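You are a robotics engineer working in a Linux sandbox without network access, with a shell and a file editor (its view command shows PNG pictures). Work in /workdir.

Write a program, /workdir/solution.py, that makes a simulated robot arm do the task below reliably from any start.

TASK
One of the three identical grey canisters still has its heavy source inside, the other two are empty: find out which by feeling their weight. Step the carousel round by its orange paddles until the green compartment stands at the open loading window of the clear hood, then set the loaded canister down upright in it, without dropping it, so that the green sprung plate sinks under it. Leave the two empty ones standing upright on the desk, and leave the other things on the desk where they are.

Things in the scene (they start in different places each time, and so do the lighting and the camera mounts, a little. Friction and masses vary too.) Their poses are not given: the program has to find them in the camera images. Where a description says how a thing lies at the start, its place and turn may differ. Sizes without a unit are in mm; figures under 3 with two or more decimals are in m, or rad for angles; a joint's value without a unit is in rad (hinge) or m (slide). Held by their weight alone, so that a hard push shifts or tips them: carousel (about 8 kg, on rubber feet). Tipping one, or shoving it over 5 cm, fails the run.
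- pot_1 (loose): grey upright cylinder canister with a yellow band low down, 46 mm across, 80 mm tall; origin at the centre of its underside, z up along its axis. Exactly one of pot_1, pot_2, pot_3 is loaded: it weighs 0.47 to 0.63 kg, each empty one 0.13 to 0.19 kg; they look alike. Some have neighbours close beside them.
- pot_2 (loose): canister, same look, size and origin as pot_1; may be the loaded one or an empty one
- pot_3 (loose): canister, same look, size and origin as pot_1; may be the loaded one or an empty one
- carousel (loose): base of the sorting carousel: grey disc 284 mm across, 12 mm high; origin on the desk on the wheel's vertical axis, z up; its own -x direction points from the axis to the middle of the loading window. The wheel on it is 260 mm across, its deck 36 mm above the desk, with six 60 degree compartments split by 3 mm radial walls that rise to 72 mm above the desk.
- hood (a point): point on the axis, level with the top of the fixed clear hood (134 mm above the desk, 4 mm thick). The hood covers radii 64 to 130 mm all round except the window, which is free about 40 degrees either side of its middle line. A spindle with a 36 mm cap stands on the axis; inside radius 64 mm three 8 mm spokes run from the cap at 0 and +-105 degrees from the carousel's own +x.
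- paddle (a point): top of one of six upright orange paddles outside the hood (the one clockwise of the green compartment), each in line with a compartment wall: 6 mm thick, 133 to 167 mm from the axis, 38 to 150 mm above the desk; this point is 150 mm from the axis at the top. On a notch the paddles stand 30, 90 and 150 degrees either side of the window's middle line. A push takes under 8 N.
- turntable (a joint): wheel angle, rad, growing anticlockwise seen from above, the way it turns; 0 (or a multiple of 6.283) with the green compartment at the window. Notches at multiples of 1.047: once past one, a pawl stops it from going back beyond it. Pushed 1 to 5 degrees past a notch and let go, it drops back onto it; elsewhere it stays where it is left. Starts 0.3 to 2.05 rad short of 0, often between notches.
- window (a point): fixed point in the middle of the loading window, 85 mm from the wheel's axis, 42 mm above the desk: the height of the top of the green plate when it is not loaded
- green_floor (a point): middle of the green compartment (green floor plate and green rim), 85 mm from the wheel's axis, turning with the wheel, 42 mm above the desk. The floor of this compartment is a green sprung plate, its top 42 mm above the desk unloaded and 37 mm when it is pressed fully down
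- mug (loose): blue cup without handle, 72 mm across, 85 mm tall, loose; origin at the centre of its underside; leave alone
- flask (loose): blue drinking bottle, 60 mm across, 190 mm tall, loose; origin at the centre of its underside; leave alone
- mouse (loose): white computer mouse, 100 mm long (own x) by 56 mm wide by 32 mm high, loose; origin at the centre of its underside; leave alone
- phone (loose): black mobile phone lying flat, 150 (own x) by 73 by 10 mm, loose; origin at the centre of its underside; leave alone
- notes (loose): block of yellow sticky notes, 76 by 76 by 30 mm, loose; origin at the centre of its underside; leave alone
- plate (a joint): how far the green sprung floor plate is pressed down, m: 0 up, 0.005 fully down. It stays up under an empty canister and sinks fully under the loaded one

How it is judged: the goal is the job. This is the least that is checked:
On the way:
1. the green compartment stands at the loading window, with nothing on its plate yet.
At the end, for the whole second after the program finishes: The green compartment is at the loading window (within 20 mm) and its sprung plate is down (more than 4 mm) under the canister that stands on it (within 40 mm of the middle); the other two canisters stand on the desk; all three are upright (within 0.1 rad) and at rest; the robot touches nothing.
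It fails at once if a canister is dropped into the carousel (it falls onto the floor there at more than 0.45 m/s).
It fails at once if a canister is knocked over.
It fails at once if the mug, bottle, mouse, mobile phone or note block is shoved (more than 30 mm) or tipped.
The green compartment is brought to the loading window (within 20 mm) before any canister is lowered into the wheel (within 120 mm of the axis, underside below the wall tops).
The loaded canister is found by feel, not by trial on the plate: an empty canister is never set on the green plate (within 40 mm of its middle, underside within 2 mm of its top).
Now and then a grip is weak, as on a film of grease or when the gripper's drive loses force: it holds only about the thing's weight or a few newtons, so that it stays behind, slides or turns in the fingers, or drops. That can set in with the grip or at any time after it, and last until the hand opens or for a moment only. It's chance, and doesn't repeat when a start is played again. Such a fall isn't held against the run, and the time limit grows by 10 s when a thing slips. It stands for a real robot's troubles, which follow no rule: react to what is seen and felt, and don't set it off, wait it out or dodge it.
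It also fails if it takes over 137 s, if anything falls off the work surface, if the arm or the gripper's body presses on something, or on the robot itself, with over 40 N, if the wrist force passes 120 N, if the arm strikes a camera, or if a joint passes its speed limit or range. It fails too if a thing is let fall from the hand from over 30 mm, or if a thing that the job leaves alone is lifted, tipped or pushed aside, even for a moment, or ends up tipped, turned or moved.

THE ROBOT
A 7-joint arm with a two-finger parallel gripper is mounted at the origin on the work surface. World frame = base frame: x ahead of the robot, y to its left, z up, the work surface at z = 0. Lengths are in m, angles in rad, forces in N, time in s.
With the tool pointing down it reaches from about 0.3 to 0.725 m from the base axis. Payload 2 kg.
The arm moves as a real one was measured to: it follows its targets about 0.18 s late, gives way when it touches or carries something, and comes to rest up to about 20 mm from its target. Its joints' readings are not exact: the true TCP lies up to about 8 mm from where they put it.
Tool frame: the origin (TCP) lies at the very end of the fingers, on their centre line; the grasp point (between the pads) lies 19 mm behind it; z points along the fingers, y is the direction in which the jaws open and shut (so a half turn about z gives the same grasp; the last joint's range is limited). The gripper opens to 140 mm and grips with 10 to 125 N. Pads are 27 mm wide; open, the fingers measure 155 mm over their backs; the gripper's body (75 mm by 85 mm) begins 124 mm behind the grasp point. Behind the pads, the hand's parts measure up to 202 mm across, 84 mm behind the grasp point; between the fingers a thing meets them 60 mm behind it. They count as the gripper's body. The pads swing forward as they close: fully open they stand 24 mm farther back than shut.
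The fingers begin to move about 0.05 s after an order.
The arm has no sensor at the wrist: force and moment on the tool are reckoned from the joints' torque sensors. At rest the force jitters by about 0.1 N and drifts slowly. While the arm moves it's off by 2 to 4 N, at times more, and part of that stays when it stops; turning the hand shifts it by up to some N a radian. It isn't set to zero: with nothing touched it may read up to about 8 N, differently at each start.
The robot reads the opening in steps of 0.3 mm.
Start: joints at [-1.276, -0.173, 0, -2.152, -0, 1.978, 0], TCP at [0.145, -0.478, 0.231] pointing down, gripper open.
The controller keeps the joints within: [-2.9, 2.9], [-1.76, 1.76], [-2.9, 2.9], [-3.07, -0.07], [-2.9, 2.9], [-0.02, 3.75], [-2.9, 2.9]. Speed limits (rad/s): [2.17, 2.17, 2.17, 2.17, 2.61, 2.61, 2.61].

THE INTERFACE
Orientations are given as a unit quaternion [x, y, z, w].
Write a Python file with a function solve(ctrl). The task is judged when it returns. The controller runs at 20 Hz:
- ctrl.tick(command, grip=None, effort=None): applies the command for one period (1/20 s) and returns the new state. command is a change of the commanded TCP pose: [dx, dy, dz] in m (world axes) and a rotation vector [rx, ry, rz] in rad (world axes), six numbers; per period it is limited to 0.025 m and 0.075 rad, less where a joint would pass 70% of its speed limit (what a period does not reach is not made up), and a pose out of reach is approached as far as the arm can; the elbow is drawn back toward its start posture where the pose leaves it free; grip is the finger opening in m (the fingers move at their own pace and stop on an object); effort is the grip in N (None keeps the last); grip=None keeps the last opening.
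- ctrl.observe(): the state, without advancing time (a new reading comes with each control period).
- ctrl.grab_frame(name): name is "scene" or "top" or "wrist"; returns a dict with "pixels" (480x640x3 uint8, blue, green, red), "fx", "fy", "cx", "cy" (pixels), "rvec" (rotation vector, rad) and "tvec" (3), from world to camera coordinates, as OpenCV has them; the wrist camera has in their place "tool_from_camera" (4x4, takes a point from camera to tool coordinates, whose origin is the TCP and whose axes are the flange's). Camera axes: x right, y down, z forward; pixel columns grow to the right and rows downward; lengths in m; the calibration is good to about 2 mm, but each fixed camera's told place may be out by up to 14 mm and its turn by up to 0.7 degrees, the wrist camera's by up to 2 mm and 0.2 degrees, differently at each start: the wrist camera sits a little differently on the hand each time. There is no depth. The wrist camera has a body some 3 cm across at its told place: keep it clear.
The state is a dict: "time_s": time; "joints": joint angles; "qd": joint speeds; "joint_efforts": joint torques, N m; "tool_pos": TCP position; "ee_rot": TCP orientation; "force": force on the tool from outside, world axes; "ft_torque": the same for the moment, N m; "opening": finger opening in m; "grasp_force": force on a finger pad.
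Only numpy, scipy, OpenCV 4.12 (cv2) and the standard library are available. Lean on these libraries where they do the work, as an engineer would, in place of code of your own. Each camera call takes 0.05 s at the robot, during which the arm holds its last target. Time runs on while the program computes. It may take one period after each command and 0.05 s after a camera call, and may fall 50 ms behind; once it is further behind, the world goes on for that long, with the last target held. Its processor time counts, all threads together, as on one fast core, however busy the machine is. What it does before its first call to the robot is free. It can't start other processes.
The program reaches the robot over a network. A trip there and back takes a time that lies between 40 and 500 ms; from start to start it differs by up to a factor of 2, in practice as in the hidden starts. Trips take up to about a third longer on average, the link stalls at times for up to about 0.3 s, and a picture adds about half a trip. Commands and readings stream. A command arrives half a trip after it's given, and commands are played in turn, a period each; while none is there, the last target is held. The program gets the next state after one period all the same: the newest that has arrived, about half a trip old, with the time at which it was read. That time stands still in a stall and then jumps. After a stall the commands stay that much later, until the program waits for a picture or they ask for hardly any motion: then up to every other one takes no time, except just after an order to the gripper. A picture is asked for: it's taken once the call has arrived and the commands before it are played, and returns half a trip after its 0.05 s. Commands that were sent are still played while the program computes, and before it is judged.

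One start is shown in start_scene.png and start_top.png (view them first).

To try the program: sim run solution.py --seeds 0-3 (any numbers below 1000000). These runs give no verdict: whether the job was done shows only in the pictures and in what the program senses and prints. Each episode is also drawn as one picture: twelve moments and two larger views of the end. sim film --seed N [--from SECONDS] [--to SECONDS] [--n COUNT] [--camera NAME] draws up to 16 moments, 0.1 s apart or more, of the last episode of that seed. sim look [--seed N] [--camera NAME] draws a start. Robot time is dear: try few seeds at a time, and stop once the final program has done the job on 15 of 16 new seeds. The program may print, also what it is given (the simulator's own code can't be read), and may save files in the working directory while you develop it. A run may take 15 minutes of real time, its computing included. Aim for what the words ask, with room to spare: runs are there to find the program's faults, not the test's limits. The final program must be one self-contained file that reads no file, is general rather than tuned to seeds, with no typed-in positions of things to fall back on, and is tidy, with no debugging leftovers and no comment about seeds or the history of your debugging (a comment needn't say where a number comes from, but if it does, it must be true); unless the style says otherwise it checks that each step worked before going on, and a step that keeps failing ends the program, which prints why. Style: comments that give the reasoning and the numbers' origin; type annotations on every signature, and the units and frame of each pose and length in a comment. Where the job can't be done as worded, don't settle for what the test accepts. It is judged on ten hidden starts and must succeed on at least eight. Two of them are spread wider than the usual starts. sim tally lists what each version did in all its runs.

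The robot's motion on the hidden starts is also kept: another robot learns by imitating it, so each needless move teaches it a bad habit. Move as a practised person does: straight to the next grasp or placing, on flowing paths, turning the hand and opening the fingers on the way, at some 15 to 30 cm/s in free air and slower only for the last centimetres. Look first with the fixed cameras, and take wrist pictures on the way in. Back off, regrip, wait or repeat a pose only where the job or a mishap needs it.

View /workdir/start_scene.png

View /workdir/start_top.png

```bash
cd /workdir; ls -la; sim --help; sim run --help; sim look --help; sim film --help; nproc; python3 -c "import cv2,scipy,numpy;print(cv2.__version__,scipy.__version__,numpy.__version__)"
```

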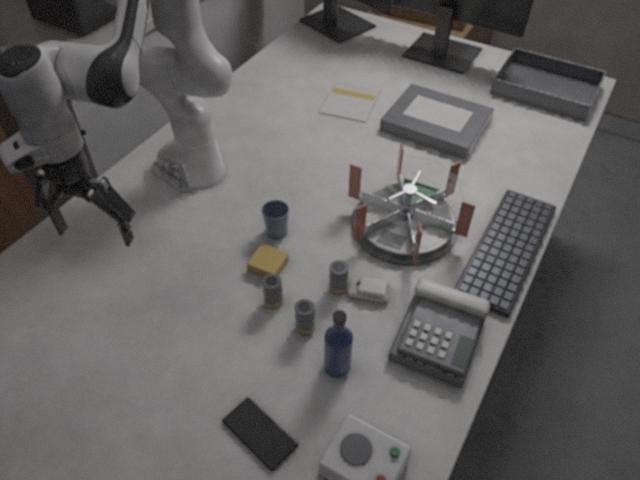

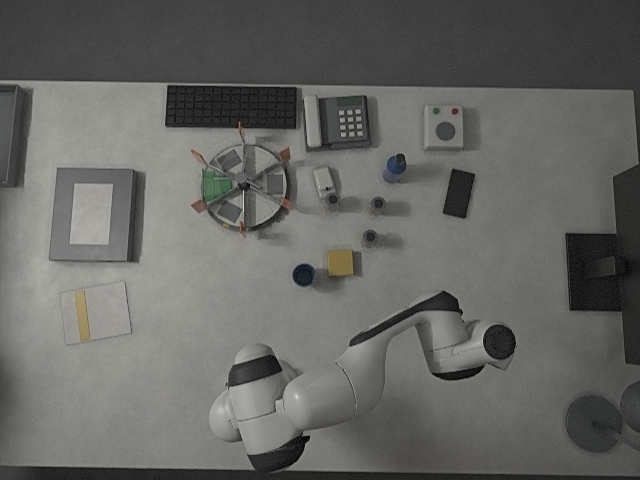

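```text
total 792
drwxr-xr-x  3 agent agent   4096 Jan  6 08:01 .
drwxr-xr-x 23 root  root    4096 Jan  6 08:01 ..
drwxr-xr-x  2 agent agent   4096 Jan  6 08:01 pics
-rw-r--r--  1 agent agent 404473 Jan  1  1970 start_scene.png
-rw-r--r--  1 agent agent 389432 Jan  1  1970 start_top.png
usage: sim [-h] {run,look,film,tally} ...

positional arguments:
  {run,look,film,tally}

options:
  -h, --help            show this help message and exit
usage: sim run [-h] [--seeds SEEDS] [--film] program

positional arguments:
  program

options:
  -h, --help     show this help message and exit
  --seeds SEEDS
  --film
usage: sim look [-h] [--seed SEED] [--camera CAMERA]

options:
  -h, --help       show this help message and exit
  --seed SEED
  --camera CAMERA
usage: sim film [-h] [--seed SEED] [--from START] [--to STOP] [--n N]
                [--camera CAMERA]

options:
  -h, --help       show this help message and exit
  --seed SEED
  --from START
  --to STOP
  --n N
  --camera CAMERA
4
4.12.0 1.16.1 2.3.5
```

```bash
cd /workdir; mkdir -p d; cat > cap.py <<'E'
import numpy as np, cv2, pickle, os, time
def solve(ctrl):
    s=ctrl.observe(); print(s)
    out={'s':s}
    for n in ('scene','top','wrist'):
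        f=ctrl.grab_frame(n); out[n]=f
        print(n,{k:v for k,v in f.items() if k!='pixels'}, ctrl.observe()['time_s'])
    k=len(os.listdir('d'))
    pickle.dump(out,open(f'd/c{k:03d}.pkl','wb'))
E
sim run cap.py --seeds 0; ls d pics; for s in 1 2 3; do sim look --seed $s; done
```

```text
seed 0: ran (3.15 s)
  peaks (forces smoothed over 0.04 s; joint_speed as a share of its limit): {'wrist_N': 0.09, 'joint_speed': 0.0}
  printed:
    {'time_s': 0.0, 'joints': array([-1.27601812e+00, -1.66001287e-01,  3.59322647e-05, -2.15088607e+00,
           -1.03711175e-07,  1.97835264e+00,  3.38608219e-05]), 'qd': array([-1.91627952e-03, -8.43877708e-04, -1.79381287e-03, -2.01455816e-05,
            8.78848717e-04,  3.52523581e-03,  3.51284243e-04]), 'joint_efforts': array([ -1.92028879, -29.45116903,  -2.07490784,  27.73662784,
             0.16560874,   3.82884266,   0.07500627]), 'tool_pos': array([ 0.14516284, -0.47804206,  0.22787787]), 'ee_rot': array([ 0.80327934, -0.59559352, -0.00262544, -0.00194275]), 'force': array([ 2.72455862,  3.16570215, -5.17044664]), 'ft_torque': array([ 0.5147757 , -0.20831735,  0.14289141]), 'grasp_force': 0.0, 'opening': 0.13994900000000002}
    scene {'fx': 575.3080907103125, 'fy': 575.3080907103125, 'cx': 319.2174918215983, 'cy': 237.8693872246878, 'rvec': array([ 2.31964863,  0.59163328, -0.23706709]), 'tvec': array([-0.34444297, -0.14634169,  1.69394843])} 0.4333
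    top {'fx': 585.6970564516348, 'fy': 585.6970564516348, 'cx': 314.52573388808463, 'cy': 230.05184438325574, 'rvec': array([ 2.1128474 , -2.14051103,  0.19467266]), 'tvec': array([-0.12109652,  0.48334893,  1.75872133])} 1.0417
    wrist {'fx': 471.6298130230744, 'fy': 471.6298130230744, 'cx': 319.9830392311125, 'cy': 242.18111326048387, 'tool_from_camera': array([[ 8.62220652e-05,  9.79677048e-01,  2.00581343e-01,
            -6.65813138e-02],
           [-9.99999991e-01,  1.04944292e-04, -8.27068437e-05,
            -2.47645909e-02],
           [-1.02075863e-04, -2.00581334e-01,  9.79677048e-01,
            -2.23283295e-01],
           [ 0.00000000e+00,  0.00000000e+00,  0.00000000e+00,
             1.00000000e+00]])} 1.6667
1 run
d:
c000.pkl

pics:
picture: /workdir/pics/look_1.png
picture: /workdir/pics/look_2.png
picture: /workdir/pics/look_3.png
```

View /workdir/pics/look_1.png

View /workdir/pics/look_2.png

View /workdir/pics/look_3.png

```bash
cd /workdir; ls pics; sim tally; python3 -c "
import pickle,cv2,numpy as np
d=pickle.load(open('d/c000.pkl','rb'))
t=d['top']['pixels'];s=d['scene']['pixels']
cv2.imwrite('a.png',np.vstack([np.hstack([t,s]),np.hstack([d['wrist']['pixels'],s*0])]))
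for n in ('top','scene'):
  R=cv2.Rodrigues(d[n]['rvec'])[0];print(-R.T@d[n]['tvec'])
"
```

View /workdir/a.png

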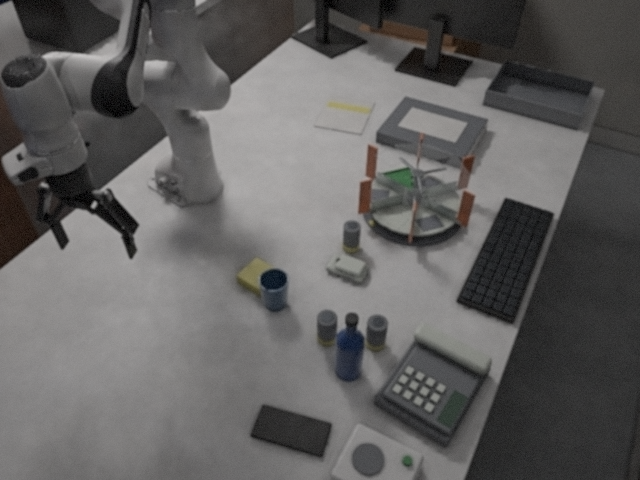

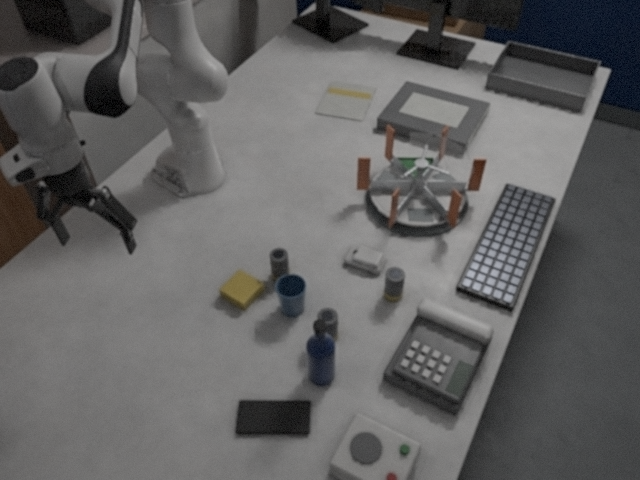

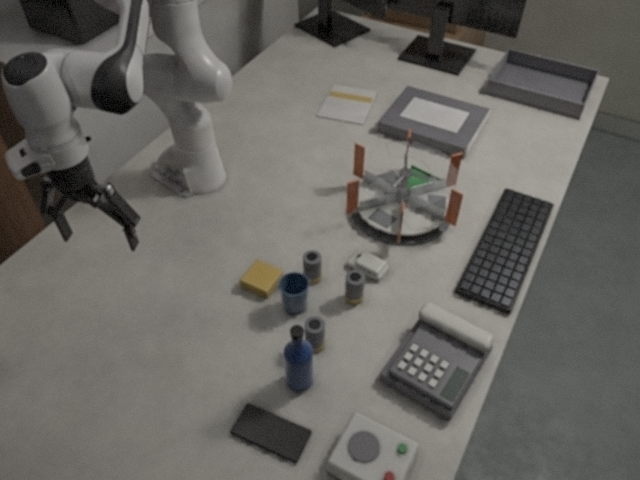

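```text
look_1.png
look_2.png
look_3.png
version 1, cap.py: 1 runs, on seeds 0; peak wrist force 0 N, highest fall 0 mm, largest shift of a thing to be left alone 0 mm
The program as it stands hasn't run.
[ 0.1561476  -0.12354393  1.81707074]
[ 0.91303511 -0.95307918  1.12584416]
```

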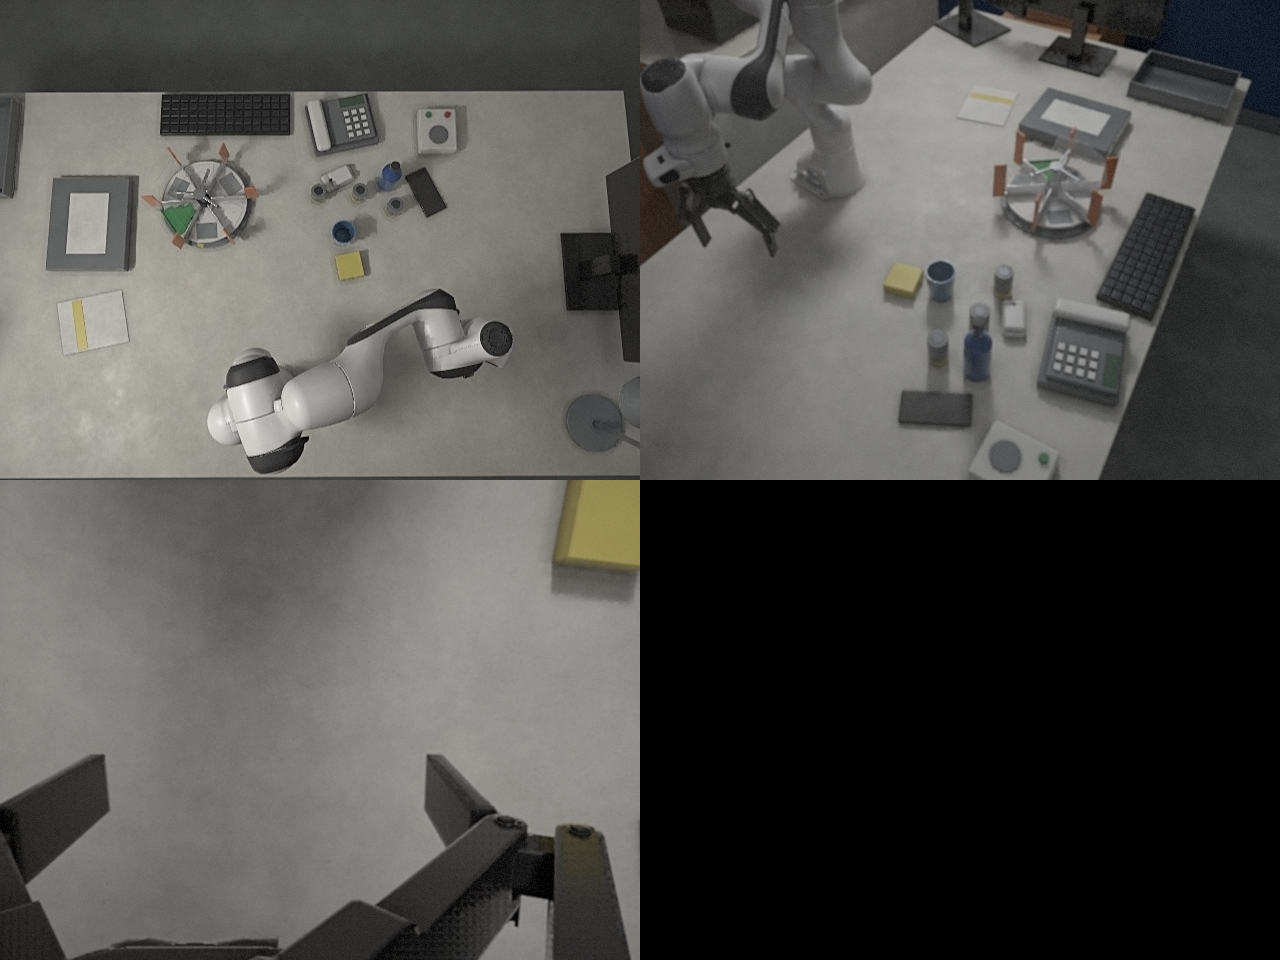

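```bash
cd /workdir; python3 -c "
import pickle,cv2,numpy as np
d=pickle.load(open('d/c000.pkl','rb'))
t=d['top']['pixels'];s=d['scene']['pixels']
a=cv2.resize(t[130:290,130:460],None,fx=4,fy=4,interpolation=cv2.INTER_CUBIC)
b=cv2.resize(s[110:400,200:530],None,fx=4,fy=4,interpolation=cv2.INTER_CUBIC)
cv2.imwrite('a.png',np.vstack([a,b]))
"; sim look --seed 4 --camera top;
```

View /workdir/a.png

```text
picture: /workdir/pics/look_4.png
```

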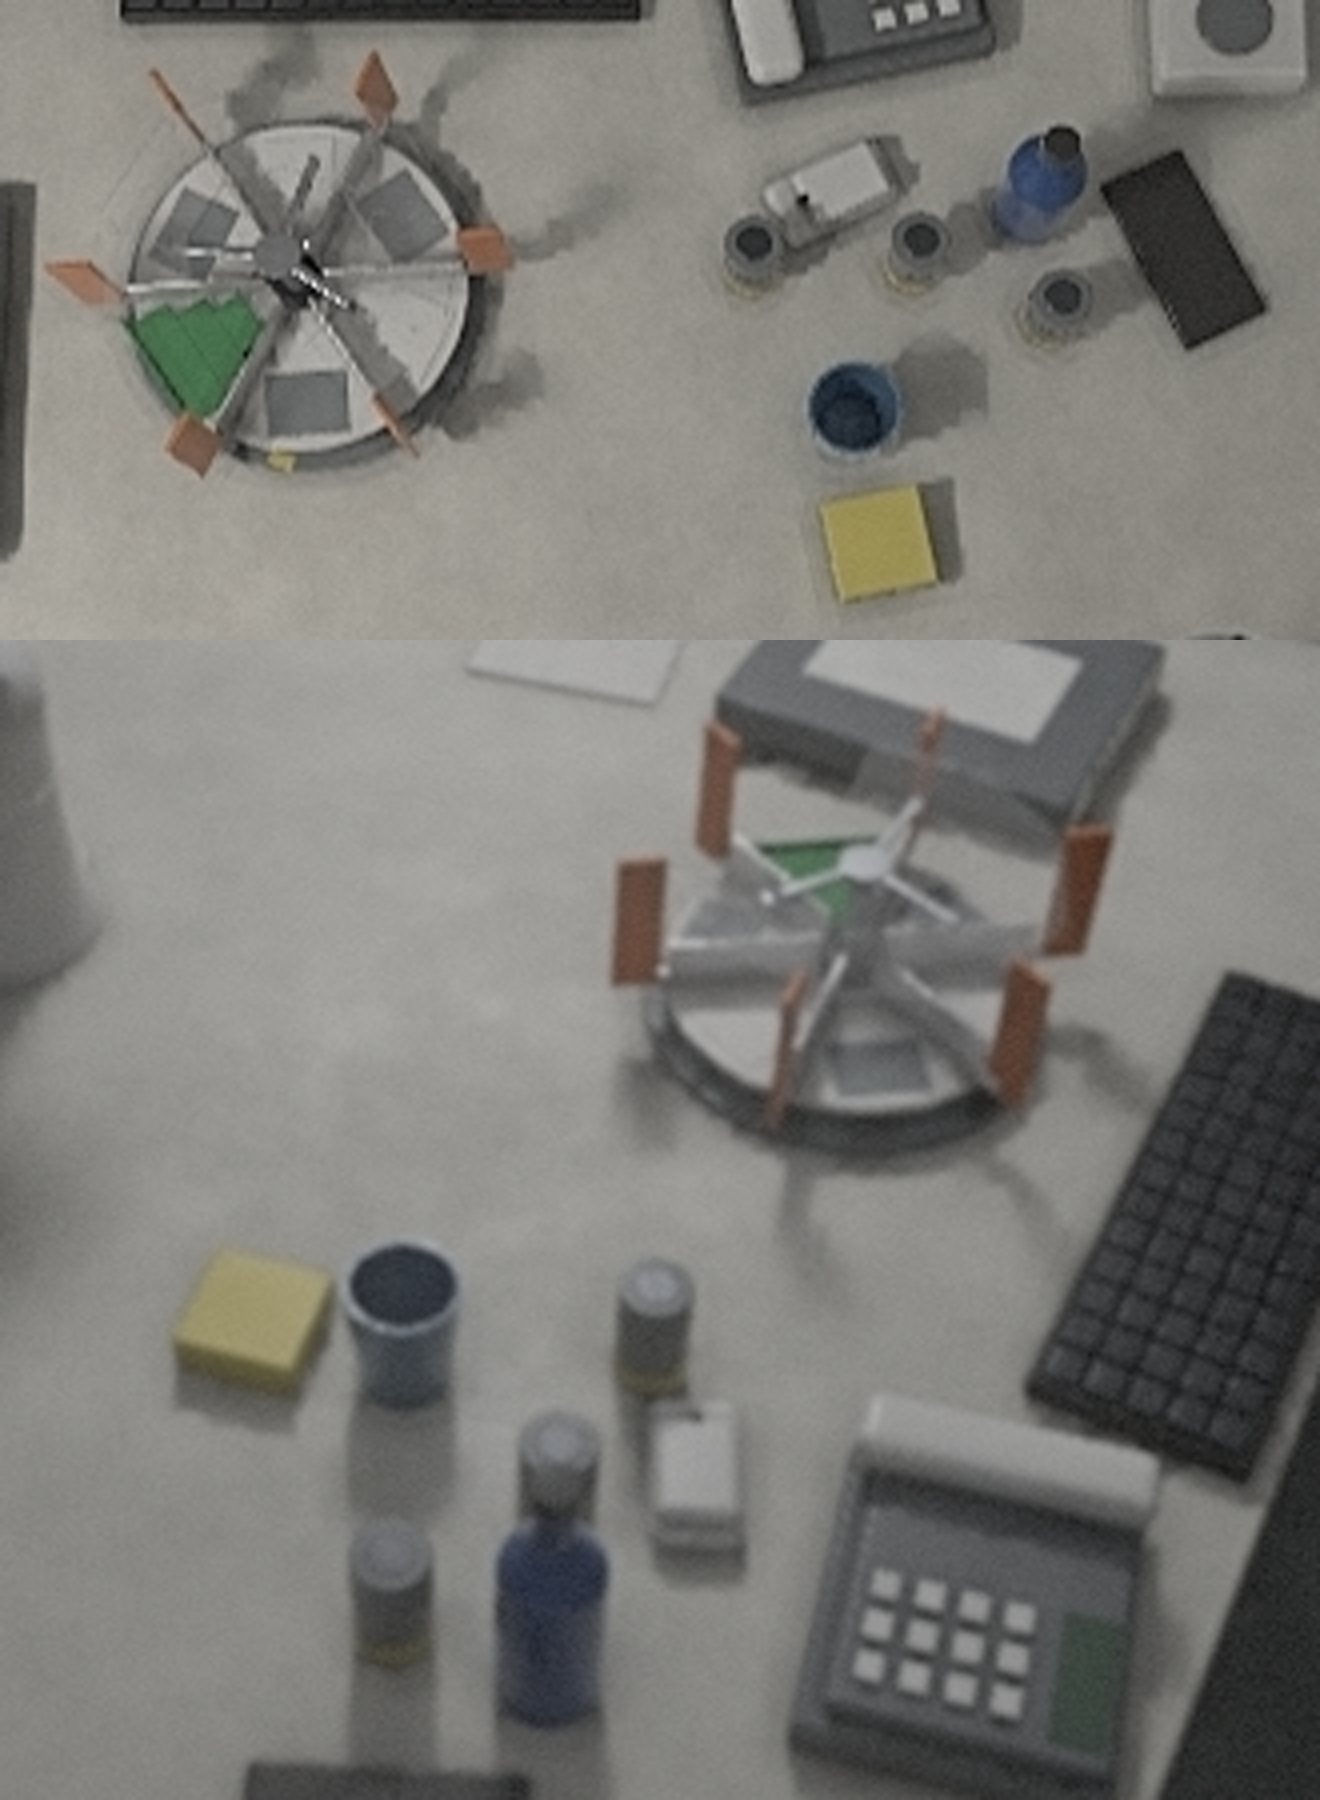

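```bash
cd /workdir; cat > fly.py <<'E'
import numpy as np, cv2, pickle, os, time
from scipy.spatial.transform import Rotation as Ro
def solve(ctrl):
    log=[];frames=[]
    s=ctrl.observe()
    R=Ro.from_quat(s['ee_rot']).as_matrix()
    cur=np.array([0.145,-0.478,0.231,np.arctan2(R[1,0],R[0,0])])
    def tick(d,grip=None):
        nonlocal cur
        cur=cur+d
        s=ctrl.tick([d[0],d[1],d[2],0,0,d[3]],grip); log.append((cur.copy(),s))
    def move(p,v=0.25,grip=None,T=None):
        a=cur.copy();p=np.array(p,float)
        T=T or max(np.linalg.norm(p[:3]-a[:3])/v*1.5,abs(p[3]-a[3])/0.7,0.5);n=int(T*20)
        for i in range(1,n+1):
            u=i/n;u=u*u*(3-2*u); tick(a+(p-a)*u-cur,grip)
    def hold(n,grip=None):
        for i in range(n):tick(np.zeros(4),grip)
    def pic(n):
        a=ctrl.observe();f=ctrl.grab_frame(n);frames.append((n,f,a,ctrl.observe(),len(log)))
    pic('top');pic('scene')
    move([0.48,-0.25,0.27,-0.4],grip=0.075);pic('wrist');hold(15);pic('wrist')
    move([0.50,0.1,0.27,0]);hold(15);pic('wrist')
    move([0.44,0.1,0.19,0],grip=0);hold(15);pic('wrist')
    move([0.44,0.1,0.19,1.2]);hold(15);pic('wrist')
    move([0.45,-0.2,0.26,0],grip=0.046);hold(20)
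    for k in range(2):
        move([0.45,-0.2,0.22,0],T=0.8);hold(25)
        move([0.45,-0.2,0.24,0],T=0.6);hold(25)
        move([0.45,-0.2,0.26,0],T=0.6);hold(25)
    pic('wrist')
    k=len(os.listdir('d'))
    pickle.dump((log,frames),open(f'd/f{k:03d}.pkl','wb'))
E
sim run fly.py --seeds 1; python3 -c "import matplotlib; print(matplotlib.__version__)"; ls d pics
```

```text
seed 1: ran (30.4 s)
  peaks (forces smoothed over 0.04 s; joint_speed as a share of its limit): {'wrist_N': 1.77, 'joint_speed': 0.39}
seed 1 drawn, picture: /workdir/pics/film_2_1.png
1 run
d:
c000.pkl
f001.pkl

pics:
film_2_1.png
look_1.png
look_2.png
look_3.png
look_4.png
Traceback (most recent call last):
  File "<string>", line 1, in <module>
    import matplotlib; print(matplotlib.__version__)
    ^^^^^^^^^^^^^^^^^
ModuleNotFoundError: No module named 'matplotlib'
```

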